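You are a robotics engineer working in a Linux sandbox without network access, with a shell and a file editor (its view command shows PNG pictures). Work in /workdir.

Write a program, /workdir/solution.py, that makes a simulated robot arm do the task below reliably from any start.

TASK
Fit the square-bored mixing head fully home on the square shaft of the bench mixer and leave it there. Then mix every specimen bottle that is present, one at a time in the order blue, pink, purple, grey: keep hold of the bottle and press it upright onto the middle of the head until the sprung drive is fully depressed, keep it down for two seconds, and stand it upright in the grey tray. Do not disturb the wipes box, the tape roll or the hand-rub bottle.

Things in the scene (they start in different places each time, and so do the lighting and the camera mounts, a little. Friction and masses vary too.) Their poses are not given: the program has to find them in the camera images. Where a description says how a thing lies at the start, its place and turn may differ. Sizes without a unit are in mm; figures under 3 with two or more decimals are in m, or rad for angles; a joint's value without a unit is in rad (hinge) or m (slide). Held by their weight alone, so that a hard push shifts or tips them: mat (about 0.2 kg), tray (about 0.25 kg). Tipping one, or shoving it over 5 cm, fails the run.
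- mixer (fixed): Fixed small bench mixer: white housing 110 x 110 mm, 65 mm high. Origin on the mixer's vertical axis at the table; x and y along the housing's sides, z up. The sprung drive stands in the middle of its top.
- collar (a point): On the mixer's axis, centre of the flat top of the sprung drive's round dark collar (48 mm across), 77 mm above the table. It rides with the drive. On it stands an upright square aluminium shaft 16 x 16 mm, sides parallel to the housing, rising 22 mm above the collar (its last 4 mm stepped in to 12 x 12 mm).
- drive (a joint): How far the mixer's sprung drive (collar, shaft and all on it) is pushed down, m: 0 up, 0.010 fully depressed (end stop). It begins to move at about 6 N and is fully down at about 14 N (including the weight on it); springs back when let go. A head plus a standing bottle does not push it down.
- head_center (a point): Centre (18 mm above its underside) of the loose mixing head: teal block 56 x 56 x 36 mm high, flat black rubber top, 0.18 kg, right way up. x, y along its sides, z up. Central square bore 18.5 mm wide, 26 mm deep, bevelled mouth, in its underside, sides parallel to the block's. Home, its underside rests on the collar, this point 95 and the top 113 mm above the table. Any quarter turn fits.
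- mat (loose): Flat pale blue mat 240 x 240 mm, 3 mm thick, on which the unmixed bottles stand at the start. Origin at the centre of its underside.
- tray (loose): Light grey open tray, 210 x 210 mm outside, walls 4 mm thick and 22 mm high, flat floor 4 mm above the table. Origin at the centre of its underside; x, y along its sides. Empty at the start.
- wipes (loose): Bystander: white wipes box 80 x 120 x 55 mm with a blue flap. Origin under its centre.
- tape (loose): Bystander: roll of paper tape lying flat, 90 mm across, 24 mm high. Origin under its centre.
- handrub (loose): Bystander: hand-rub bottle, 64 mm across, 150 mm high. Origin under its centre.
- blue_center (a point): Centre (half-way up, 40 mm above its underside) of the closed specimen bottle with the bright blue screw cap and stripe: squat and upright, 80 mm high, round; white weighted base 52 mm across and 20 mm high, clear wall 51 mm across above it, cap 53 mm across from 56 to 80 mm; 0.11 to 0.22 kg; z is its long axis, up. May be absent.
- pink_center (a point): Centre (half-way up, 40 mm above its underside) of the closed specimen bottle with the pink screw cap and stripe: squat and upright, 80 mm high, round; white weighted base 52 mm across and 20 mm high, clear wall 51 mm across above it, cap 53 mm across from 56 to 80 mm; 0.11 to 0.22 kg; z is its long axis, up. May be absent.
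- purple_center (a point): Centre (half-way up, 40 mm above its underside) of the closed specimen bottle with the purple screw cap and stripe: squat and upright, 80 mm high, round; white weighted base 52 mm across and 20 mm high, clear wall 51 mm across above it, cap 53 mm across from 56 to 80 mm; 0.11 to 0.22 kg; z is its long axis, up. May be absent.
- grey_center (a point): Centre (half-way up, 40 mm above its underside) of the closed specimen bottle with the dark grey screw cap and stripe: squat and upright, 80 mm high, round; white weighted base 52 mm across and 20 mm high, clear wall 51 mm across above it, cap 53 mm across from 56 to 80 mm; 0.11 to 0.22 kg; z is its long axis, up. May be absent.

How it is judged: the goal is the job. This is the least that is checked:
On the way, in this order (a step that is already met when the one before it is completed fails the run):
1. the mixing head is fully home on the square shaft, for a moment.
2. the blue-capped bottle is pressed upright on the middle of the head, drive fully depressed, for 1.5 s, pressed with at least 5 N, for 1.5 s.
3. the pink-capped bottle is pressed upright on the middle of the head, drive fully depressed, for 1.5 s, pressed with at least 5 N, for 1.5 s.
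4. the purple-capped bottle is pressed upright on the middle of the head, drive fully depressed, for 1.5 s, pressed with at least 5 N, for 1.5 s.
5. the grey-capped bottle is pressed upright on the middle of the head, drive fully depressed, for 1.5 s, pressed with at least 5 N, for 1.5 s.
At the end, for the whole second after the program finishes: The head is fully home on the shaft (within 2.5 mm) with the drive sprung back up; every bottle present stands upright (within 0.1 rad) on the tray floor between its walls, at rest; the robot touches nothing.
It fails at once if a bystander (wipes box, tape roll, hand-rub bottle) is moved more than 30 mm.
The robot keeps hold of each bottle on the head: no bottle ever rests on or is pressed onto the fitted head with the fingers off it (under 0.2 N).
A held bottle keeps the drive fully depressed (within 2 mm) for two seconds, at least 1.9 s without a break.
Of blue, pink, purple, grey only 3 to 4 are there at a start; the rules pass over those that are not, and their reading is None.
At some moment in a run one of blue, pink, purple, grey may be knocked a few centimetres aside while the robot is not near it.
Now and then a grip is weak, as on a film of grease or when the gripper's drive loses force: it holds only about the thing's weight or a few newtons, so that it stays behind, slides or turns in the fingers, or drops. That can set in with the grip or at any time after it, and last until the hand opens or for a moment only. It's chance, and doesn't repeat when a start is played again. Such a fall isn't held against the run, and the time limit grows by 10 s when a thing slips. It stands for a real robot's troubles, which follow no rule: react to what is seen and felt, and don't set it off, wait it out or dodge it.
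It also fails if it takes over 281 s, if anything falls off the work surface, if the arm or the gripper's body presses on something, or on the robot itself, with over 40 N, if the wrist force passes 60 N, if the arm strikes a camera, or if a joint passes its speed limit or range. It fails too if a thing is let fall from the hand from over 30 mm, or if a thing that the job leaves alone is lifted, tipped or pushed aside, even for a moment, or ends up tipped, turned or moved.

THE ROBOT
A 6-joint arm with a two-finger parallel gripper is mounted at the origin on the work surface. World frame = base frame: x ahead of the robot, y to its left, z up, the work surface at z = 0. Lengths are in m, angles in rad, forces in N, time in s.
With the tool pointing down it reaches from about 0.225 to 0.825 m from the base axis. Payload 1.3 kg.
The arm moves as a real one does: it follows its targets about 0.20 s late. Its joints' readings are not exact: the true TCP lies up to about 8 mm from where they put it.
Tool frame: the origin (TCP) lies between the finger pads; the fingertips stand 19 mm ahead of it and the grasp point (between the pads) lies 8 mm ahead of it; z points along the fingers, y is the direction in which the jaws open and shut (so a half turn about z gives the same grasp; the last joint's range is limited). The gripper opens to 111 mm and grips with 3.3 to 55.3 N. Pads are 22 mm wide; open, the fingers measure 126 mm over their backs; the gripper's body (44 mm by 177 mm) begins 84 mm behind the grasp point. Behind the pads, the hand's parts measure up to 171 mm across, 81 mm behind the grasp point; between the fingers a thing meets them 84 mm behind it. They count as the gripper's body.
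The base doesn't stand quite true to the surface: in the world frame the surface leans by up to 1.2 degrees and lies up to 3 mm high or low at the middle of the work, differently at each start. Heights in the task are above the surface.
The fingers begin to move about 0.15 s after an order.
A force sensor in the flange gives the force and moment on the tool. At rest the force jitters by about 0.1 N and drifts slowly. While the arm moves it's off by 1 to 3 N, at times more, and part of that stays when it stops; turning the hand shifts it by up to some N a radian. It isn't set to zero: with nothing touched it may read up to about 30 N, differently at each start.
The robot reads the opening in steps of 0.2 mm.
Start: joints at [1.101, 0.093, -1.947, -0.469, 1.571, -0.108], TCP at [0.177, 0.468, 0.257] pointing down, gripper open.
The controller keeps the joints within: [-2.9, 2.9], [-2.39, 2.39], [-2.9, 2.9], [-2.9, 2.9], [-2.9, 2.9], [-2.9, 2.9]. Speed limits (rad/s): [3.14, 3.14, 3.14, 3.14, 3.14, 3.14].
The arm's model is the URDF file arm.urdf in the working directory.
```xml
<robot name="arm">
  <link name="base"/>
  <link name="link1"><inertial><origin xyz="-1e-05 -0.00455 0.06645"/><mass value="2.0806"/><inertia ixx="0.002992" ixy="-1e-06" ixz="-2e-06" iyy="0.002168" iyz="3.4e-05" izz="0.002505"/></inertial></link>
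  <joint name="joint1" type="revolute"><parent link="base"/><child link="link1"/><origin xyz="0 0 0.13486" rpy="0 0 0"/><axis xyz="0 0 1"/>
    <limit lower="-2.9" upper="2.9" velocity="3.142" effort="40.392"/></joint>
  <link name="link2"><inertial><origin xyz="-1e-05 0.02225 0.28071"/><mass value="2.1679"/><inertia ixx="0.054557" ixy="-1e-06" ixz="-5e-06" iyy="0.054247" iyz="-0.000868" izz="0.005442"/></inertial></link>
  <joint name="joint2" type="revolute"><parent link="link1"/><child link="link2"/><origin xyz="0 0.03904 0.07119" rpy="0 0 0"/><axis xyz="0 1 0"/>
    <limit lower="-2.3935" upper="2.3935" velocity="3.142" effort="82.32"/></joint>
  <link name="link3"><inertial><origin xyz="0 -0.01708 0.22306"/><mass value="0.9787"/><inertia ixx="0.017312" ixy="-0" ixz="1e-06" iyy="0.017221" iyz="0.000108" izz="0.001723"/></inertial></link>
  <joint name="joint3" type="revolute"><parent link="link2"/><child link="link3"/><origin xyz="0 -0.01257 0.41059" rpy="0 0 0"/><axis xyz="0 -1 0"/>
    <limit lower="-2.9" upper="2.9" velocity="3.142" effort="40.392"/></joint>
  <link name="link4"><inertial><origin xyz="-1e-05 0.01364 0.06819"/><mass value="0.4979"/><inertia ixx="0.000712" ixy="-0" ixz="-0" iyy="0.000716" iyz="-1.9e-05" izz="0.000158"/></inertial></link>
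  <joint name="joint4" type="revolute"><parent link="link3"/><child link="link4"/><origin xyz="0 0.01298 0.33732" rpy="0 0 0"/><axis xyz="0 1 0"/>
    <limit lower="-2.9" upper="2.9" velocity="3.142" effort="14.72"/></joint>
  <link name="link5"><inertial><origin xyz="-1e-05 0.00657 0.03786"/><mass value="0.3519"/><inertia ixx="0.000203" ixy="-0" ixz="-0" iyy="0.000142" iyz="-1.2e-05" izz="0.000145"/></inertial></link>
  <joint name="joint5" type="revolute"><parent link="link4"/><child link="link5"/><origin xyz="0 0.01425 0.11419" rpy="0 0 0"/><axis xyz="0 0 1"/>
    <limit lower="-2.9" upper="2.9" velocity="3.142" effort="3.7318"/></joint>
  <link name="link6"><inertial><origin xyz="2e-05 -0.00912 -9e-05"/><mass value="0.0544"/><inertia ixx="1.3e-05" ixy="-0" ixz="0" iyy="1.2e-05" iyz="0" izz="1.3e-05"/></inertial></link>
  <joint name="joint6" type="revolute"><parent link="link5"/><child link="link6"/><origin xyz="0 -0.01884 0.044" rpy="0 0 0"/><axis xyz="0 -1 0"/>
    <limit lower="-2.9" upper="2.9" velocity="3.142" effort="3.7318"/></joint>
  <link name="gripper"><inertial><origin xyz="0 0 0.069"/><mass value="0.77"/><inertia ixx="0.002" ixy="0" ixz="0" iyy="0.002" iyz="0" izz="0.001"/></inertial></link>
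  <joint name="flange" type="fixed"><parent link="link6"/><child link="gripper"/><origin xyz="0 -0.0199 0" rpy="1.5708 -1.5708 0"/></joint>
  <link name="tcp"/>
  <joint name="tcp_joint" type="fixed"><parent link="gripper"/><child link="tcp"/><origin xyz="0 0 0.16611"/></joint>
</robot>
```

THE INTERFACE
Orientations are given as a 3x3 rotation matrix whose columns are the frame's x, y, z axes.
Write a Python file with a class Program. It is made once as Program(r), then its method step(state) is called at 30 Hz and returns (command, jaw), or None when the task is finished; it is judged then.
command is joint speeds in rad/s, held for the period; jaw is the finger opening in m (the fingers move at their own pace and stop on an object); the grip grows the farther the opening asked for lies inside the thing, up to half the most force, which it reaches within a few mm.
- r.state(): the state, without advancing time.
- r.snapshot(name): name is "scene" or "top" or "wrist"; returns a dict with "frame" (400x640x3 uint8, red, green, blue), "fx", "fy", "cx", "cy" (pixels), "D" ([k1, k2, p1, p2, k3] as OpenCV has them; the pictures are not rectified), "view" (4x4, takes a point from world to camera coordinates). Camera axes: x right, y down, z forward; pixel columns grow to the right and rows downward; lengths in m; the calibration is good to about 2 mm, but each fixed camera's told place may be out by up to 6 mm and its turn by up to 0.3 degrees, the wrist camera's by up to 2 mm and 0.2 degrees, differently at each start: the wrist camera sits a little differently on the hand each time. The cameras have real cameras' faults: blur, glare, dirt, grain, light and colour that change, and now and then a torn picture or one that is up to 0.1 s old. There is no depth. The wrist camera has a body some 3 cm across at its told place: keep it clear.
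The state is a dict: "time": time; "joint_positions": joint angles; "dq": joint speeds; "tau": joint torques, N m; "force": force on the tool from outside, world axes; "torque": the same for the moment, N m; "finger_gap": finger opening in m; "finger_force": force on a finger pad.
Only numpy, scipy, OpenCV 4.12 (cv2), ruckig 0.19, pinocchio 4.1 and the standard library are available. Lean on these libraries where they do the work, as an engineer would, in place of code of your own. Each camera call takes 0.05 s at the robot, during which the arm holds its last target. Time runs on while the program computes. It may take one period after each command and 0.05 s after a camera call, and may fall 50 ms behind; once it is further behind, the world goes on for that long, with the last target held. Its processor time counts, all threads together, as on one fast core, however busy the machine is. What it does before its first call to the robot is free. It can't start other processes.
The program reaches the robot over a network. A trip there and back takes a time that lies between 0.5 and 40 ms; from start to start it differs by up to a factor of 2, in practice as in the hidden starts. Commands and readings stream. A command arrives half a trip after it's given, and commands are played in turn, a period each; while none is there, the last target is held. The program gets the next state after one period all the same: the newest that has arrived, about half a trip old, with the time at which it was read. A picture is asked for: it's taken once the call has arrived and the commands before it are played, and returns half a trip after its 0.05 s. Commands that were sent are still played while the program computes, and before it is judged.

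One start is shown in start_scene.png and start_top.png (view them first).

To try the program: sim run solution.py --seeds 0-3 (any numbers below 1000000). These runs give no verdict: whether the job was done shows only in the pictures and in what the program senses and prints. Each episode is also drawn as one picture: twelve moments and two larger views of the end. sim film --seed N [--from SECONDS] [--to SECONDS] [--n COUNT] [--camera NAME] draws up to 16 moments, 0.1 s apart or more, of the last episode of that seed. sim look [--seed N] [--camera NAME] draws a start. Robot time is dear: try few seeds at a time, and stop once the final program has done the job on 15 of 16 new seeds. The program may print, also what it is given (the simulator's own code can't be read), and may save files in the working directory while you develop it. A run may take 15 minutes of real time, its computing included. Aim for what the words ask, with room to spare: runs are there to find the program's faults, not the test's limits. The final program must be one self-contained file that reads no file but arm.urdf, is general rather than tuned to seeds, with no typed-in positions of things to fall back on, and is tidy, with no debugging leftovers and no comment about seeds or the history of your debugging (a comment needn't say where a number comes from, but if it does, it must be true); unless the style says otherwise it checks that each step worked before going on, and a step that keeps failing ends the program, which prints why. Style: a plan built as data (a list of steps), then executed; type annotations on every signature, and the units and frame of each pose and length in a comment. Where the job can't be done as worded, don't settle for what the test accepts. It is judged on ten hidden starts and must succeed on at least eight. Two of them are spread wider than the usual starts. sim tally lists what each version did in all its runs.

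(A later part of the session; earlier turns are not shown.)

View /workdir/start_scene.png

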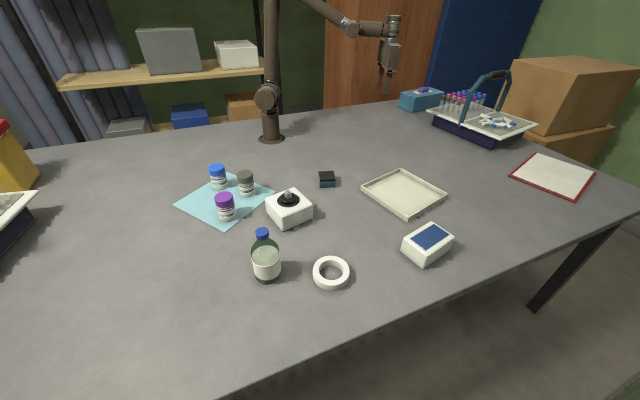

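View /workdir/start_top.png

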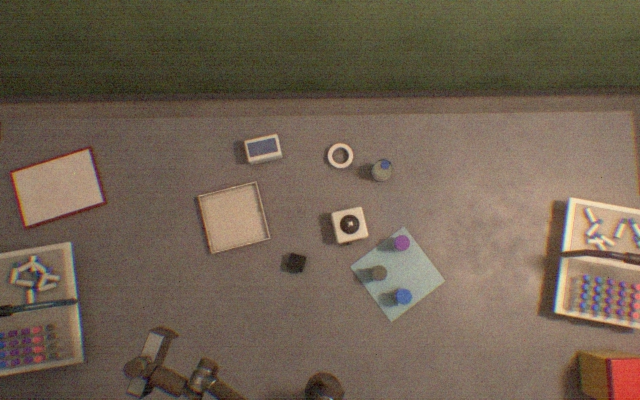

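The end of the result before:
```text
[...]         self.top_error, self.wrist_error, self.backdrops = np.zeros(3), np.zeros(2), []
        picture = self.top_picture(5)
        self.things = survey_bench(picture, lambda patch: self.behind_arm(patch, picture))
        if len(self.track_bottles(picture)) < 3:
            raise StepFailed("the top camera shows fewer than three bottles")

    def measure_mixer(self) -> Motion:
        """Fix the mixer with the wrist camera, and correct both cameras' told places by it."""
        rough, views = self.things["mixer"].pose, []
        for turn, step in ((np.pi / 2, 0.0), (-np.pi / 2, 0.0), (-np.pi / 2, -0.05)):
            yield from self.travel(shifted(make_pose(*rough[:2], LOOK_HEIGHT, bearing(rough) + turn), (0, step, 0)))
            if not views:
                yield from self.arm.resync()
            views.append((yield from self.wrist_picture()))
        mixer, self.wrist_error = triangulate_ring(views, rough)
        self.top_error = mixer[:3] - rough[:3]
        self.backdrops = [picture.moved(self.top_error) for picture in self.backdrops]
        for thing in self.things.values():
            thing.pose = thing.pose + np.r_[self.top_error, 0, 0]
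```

```bash
cd /workdir && md5sum solution.py && sim run solution.py --seeds 100-107
```

```text
d16cec7b0def5a9a15011b3ef877320c  solution.py
seed 100: ran (181.68 s, 6.61 s of it while the program computed)
  peaks (forces smoothed over 0.04 s; joint_speed as a share of its limit): {'wrist_N': 18.83, 'joint_speed': 0.39}
  printed:
    77.7 s, pick pink: the grip on pink has gone weak
    Done: the head is fitted; mixed and stored: blue, pink, purple, grey
seed 101: ran (141.24 s, 5.78 s of it while the program computed)
  peaks (forces smoothed over 0.04 s; joint_speed as a share of its limit): {'wrist_N': 18.25, 'joint_speed': 0.39}
  printed:
    Done: the head is fitted; mixed and stored: pink, purple, grey
seed 102: ran (144.18 s, 5.57 s of it while the program computed)
  peaks (forces smoothed over 0.04 s; joint_speed as a share of its limit): {'wrist_N': 19.23, 'joint_speed': 0.39}
  printed:
    Done: the head is fitted; mixed and stored: blue, purple, grey
seed 103: ran (137.32 s, 5.75 s of it while the program computed)
  peaks (forces smoothed over 0.04 s; joint_speed as a share of its limit): {'wrist_N': 19.73, 'joint_speed': 0.39}
  printed:
    Done: the head is fitted; mixed and stored: pink, purple, grey
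seed 104: ran (183.65 s, 6.44 s of it while the program computed)
  peaks (forces smoothed over 0.04 s; joint_speed as a share of its limit): {'wrist_N': 19.89, 'joint_speed': 0.39}
  printed:
    22.8 s, pick the head: the grip on head has gone weak
    Done: the head is fitted; mixed and stored: blue, pink, purple, grey
seed 105: ran (137.35 s, 5.71 s of it while the program computed)
  peaks (forces smoothed over 0.04 s; joint_speed as a share of its limit): {'wrist_N': 18.13, 'joint_speed': 0.39}
  printed:
    Done: the head is fitted; mixed and stored: blue, pink, grey
seed 106: ran (173.12 s, 6.83 s of it while the program computed)
  peaks (forces smoothed over 0.04 s; joint_speed as a share of its limit): {'wrist_N': 20.01, 'joint_speed': 0.39}
  printed:
    Done: the head is fitted; mixed and stored: blue, pink, purple, grey
seed 107: ran (171.55 s, 6.96 s of it while the program computed)
  peaks (forces smoothed over 0.04 s; joint_speed as a share of its limit): {'wrist_N': 20.06, 'joint_speed': 0.39}
  printed:
    Done: the head is fitted; mixed and stored: blue, pink, purple, grey
seed 100 drawn, picture: /workdir/pics/film_36_100.png
seed 101 drawn, picture: /workdir/pics/film_36_101.png
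seed 102 drawn, picture: /workdir/pics/film_36_102.png
seed 103 drawn, picture: /workdir/pics/film_36_103.png
seed 104 drawn, picture: /workdir/pics/film_36_104.png
seed 105 drawn, picture: /workdir/pics/film_36_105.png
seed 106 drawn, picture: /workdir/pics/film_36_106.png
seed 107 drawn, picture: /workdir/pics/film_36_107.png
8 run
```

```bash
cd /workdir && cat > dev/ends.py <<'E'
import sys,glob,cv2,numpy as np
ims=[]
for s in sys.argv[1:]:
    f=max(glob.glob(f'pics/film_*_{s}.png'),key=lambda f:int(f.split('_')[1])); im=cv2.imread(f)
    a=cv2.resize(im[780:1020,720:1080],None,fx=1.35,fy=1.35); b=cv2.resize(np.hstack([im[60:200,30:250],im[510:650,930:1150]]),(a.shape[1],155))
    a=np.vstack([a,b]); cv2.putText(a,s,(5,25),0,.8,(0,0,255),2); ims.append(a)
cv2.imwrite('m.png',np.vstack([np.hstack(ims[i:i+4]) for i in range(0,len(ims),4)]))
E
python3 dev/ends.py 100 101 102 103 104 105 106 107
```

View /workdir/m.png

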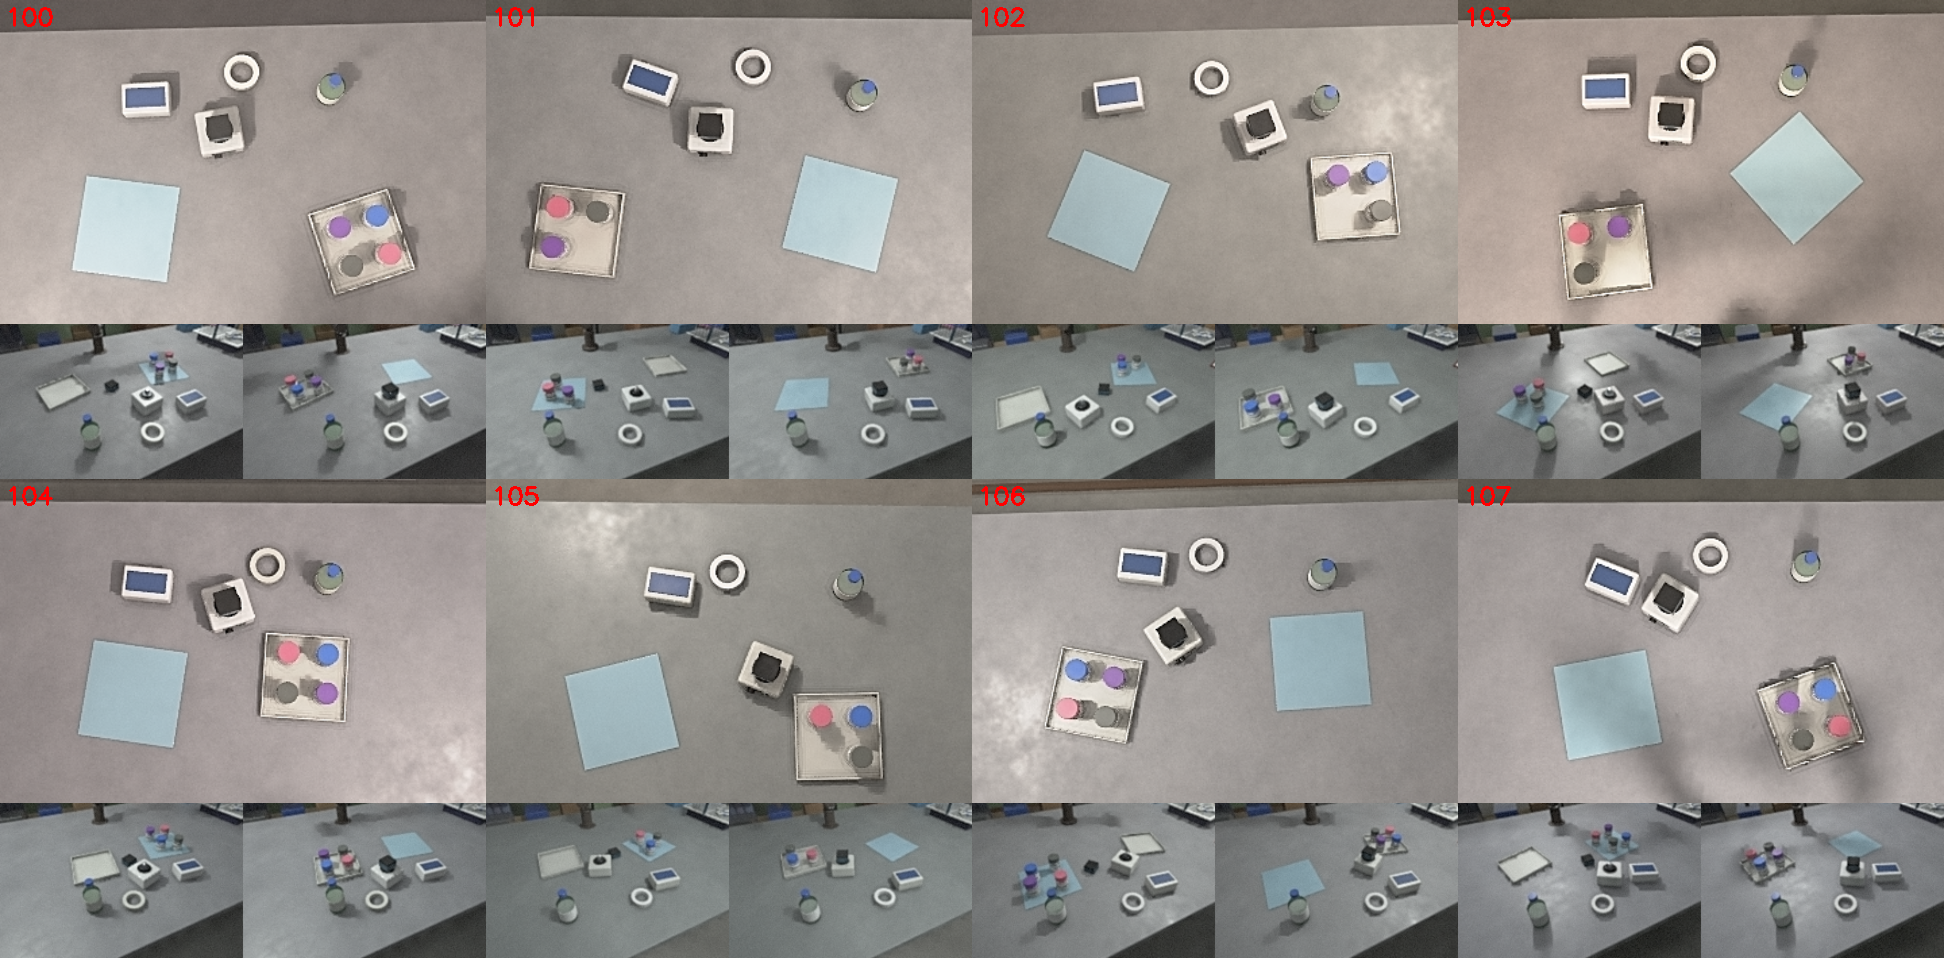

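```bash
cd /workdir && sim run solution.py --seeds 108-115 | grep -v drawn; python3 dev/ends.py 108 109 110 111 112 113 114 115
```

View /workdir/m.png

```text
seed 108: ran (150.58 s, 5.93 s of it while the program computed)
  peaks (forces smoothed over 0.04 s; joint_speed as a share of its limit): {'wrist_N': 19.38, 'joint_speed': 0.39}
  printed:
    111.6 s, pick purple: the grip on purple has gone weak
    Done: the head is fitted; mixed and stored: blue, pink, purple
seed 109: ran (182.14 s, 6.75 s of it while the program computed)
  peaks (forces smoothed over 0.04 s; joint_speed as a share of its limit): {'wrist_N': 21.08, 'joint_speed': 0.39}
  printed:
    Done: the head is fitted; mixed and stored: blue, pink, purple, grey
seed 110: ran (138.02 s, 5.72 s of it while the program computed)
  peaks (forces smoothed over 0.04 s; joint_speed as a share of its limit): {'wrist_N': 19.3, 'joint_speed': 0.4}
  printed:
    Done: the head is fitted; mixed and stored: blue, purple, grey
seed 111: ran (138.62 s, 5.79 s of it while the program computed)
  peaks (forces smoothed over 0.04 s; joint_speed as a share of its limit): {'wrist_N': 20.61, 'joint_speed': 0.39}
  printed:
    Done: the head is fitted; mixed and stored: pink, purple, grey
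seed 112: ran (137.94 s, 6.14 s of it while the program computed)
  peaks (forces smoothed over 0.04 s; joint_speed as a share of its limit): {'wrist_N': 19.39, 'joint_speed': 0.4}
  printed:
    Done: the head is fitted; mixed and stored: blue, pink, grey
seed 113: ran (173.1 s, 6.54 s of it while the program computed)
  peaks (forces smoothed over 0.04 s; joint_speed as a share of its limit): {'wrist_N': 19.92, 'joint_speed': 0.4}
  printed:
    Done: the head is fitted; mixed and stored: blue, pink, purple, grey
seed 114: ran (200.12 s, 6.81 s of it while the program computed)
  peaks (forces smoothed over 0.04 s; joint_speed as a share of its limit): {'wrist_N': 19.0, 'joint_speed': 0.39}
  printed:
    160.0 s, pick grey: the grip on grey has gone weak
    Done: the head is fitted; mixed and stored: blue, pink, purple, grey
seed 115: ran (178.99 s, 6.59 s of it while the program computed)
  peaks (forces smoothed over 0.04 s; joint_speed as a share of its limit): {'wrist_N': 17.52, 'joint_speed': 0.39}
  printed:
    Done: the head is fitted; mixed and stored: blue, pink, purple, grey
8 run
```

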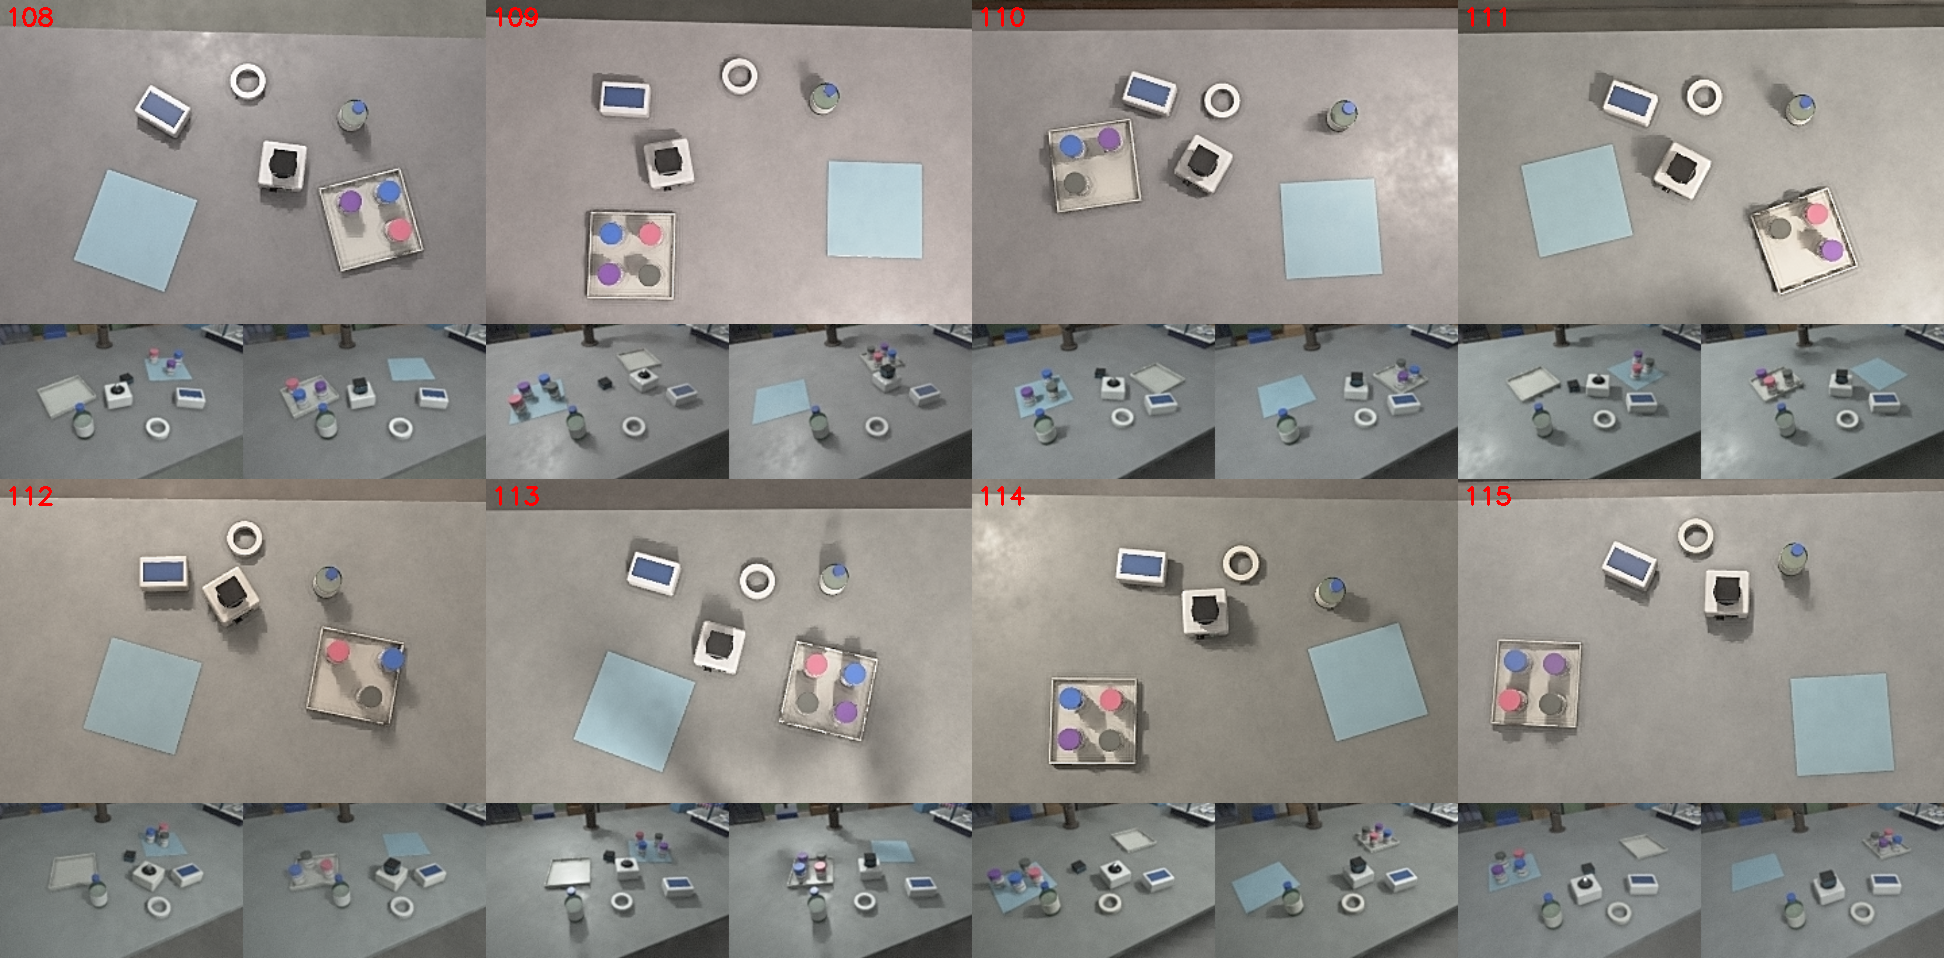

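```bash
cd /workdir && sim film --seed 112 --from 62 --to 138 --n 12 --camera top; sim tally | tail -25; md5sum solution.py; python3 - <<'E'
import glob,cv2,numpy as np
f=sorted(glob.glob('/workdir/pics/*112*'),key=lambda f:__import__('os').path.getmtime(f)); print(f,[cv2.imread(x).shape for x in f])
E
```

```text
picture: /workdir/pics/part_1_112.png
version 1, dev/probe0.py: 3 runs, on seeds 0-2; peak wrist force 2 N, highest fall 0 mm, largest shift of a thing to be left alone 0 mm
version 2, dev/probe1.py: 2 runs, on seeds 0-1; peak wrist force 35 N, highest fall 0 mm, largest shift of a thing to be left alone 0 mm
version 3, dev/logged.py: 1 runs, on seeds 1; peak wrist force 24 N, highest fall 0 mm, largest shift of a thing to be left alone 0 mm
version 4, dev/logged.py: 4 runs, on seeds 0,2-4; peak wrist force 20 N, highest fall 0 mm, largest shift of a thing to be left alone 0 mm
version 5, dev/logged.py: 2 runs, on seeds 0,4; peak wrist force 16 N, highest fall 11 mm, largest shift of a thing to be left alone 0 mm
version 6, dev/logged.py: 2 runs, on seeds 0,2; peak wrist force 19 N, highest fall 14 mm, largest shift of a thing to be left alone 0 mm
version 7, dev/logged.py: 8 runs, on seeds 11,13,16,22,29,36,42,44; peak wrist force 20 N, highest fall 13 mm, largest shift of a thing to be left alone 0 mm
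version 8, dev/logged.py: 4 runs, on seeds 13,29,50-51; peak wrist force 20 N, highest fall 0 mm, largest shift of a thing to be left alone 0 mm
version 9, dev/logged.py: 2 runs, on seeds 52-53; peak wrist force 19 N, highest fall 0 mm, largest shift of a thing to be left alone 0 mm
version 10, solution.py as it stands: 16 runs, on seeds 100-115; peak wrist force 21 N, highest fall 1 mm, largest shift of a thing to be left alone 0 mm
d16cec7b0def5a9a15011b3ef877320c  solution.py
['/workdir/pics/film_44_112.png', '/workdir/pics/part_1_112.png'] [(1125, 1200, 3), (675, 1200, 3)]
```

View /workdir/pics/part_1_112.png

```bash
cd /workdir && python3 - <<'E'
import cv2,numpy as np
im=cv2.imread('pics/film_44_112.png')
a=cv2.resize(im[870:970,935:1035],None,fx=6,fy=6,interpolation=cv2.INTER_CUBIC); b=cv2.resize(im[545:615,955:1045],(770,600),interpolation=cv2.INTER_CUBIC)
cv2.imwrite('m.png',np.hstack([a,b]))
E
```

View /workdir/m.png

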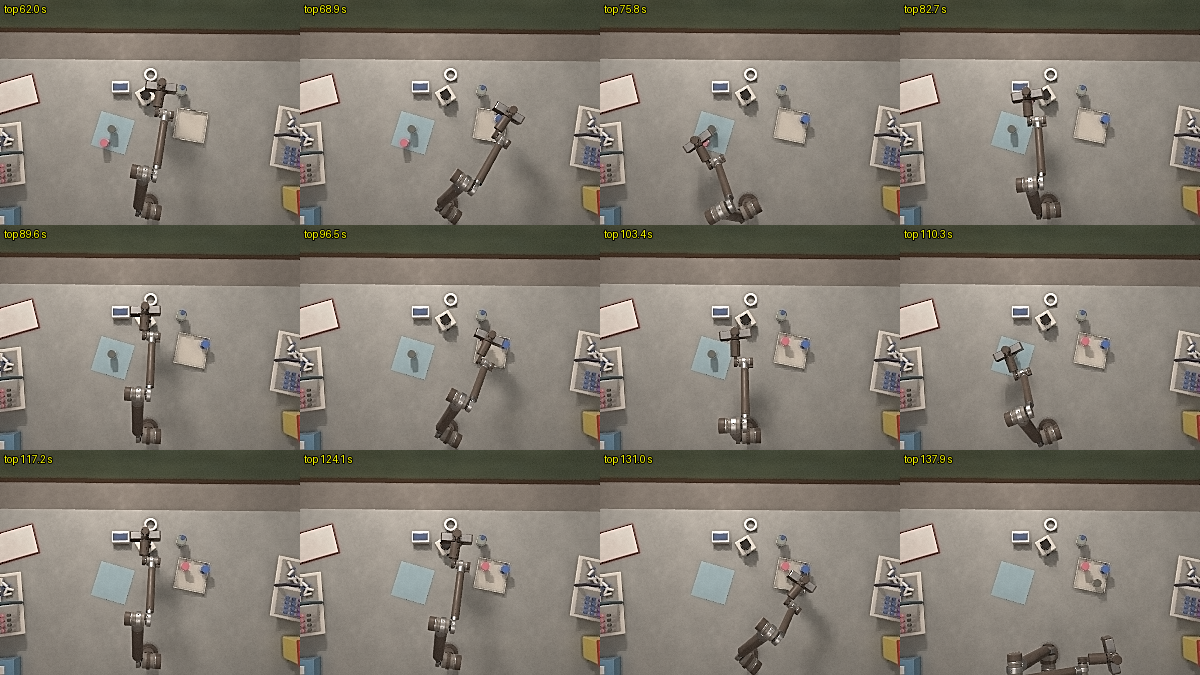

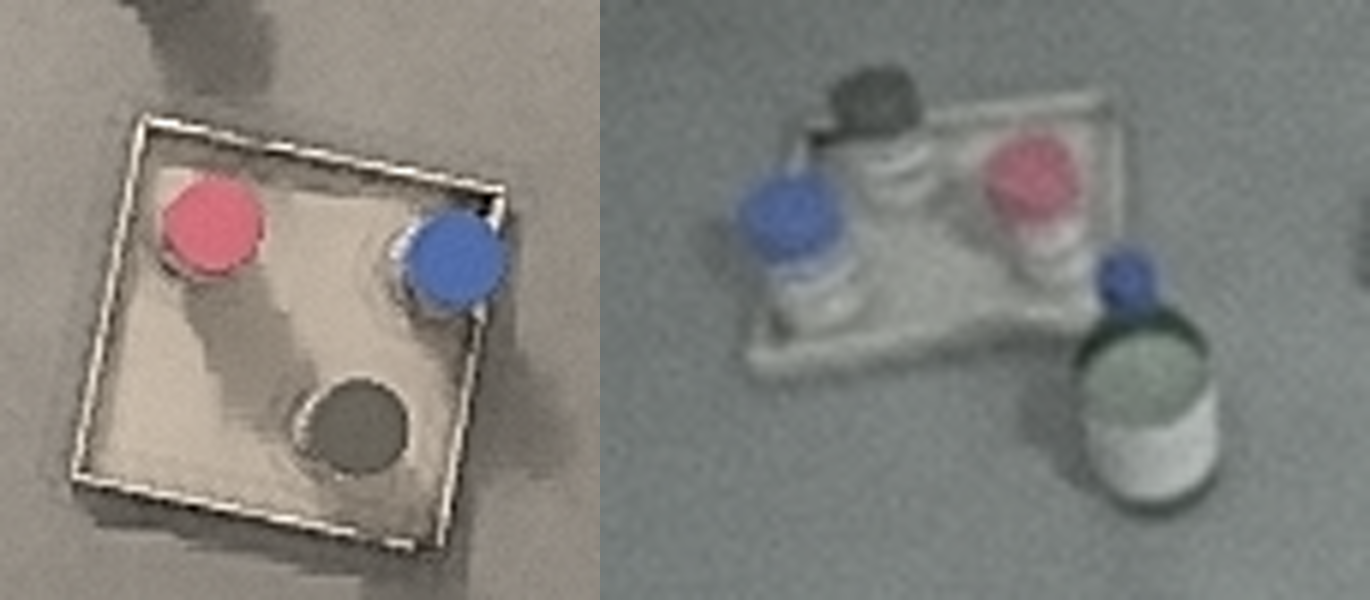

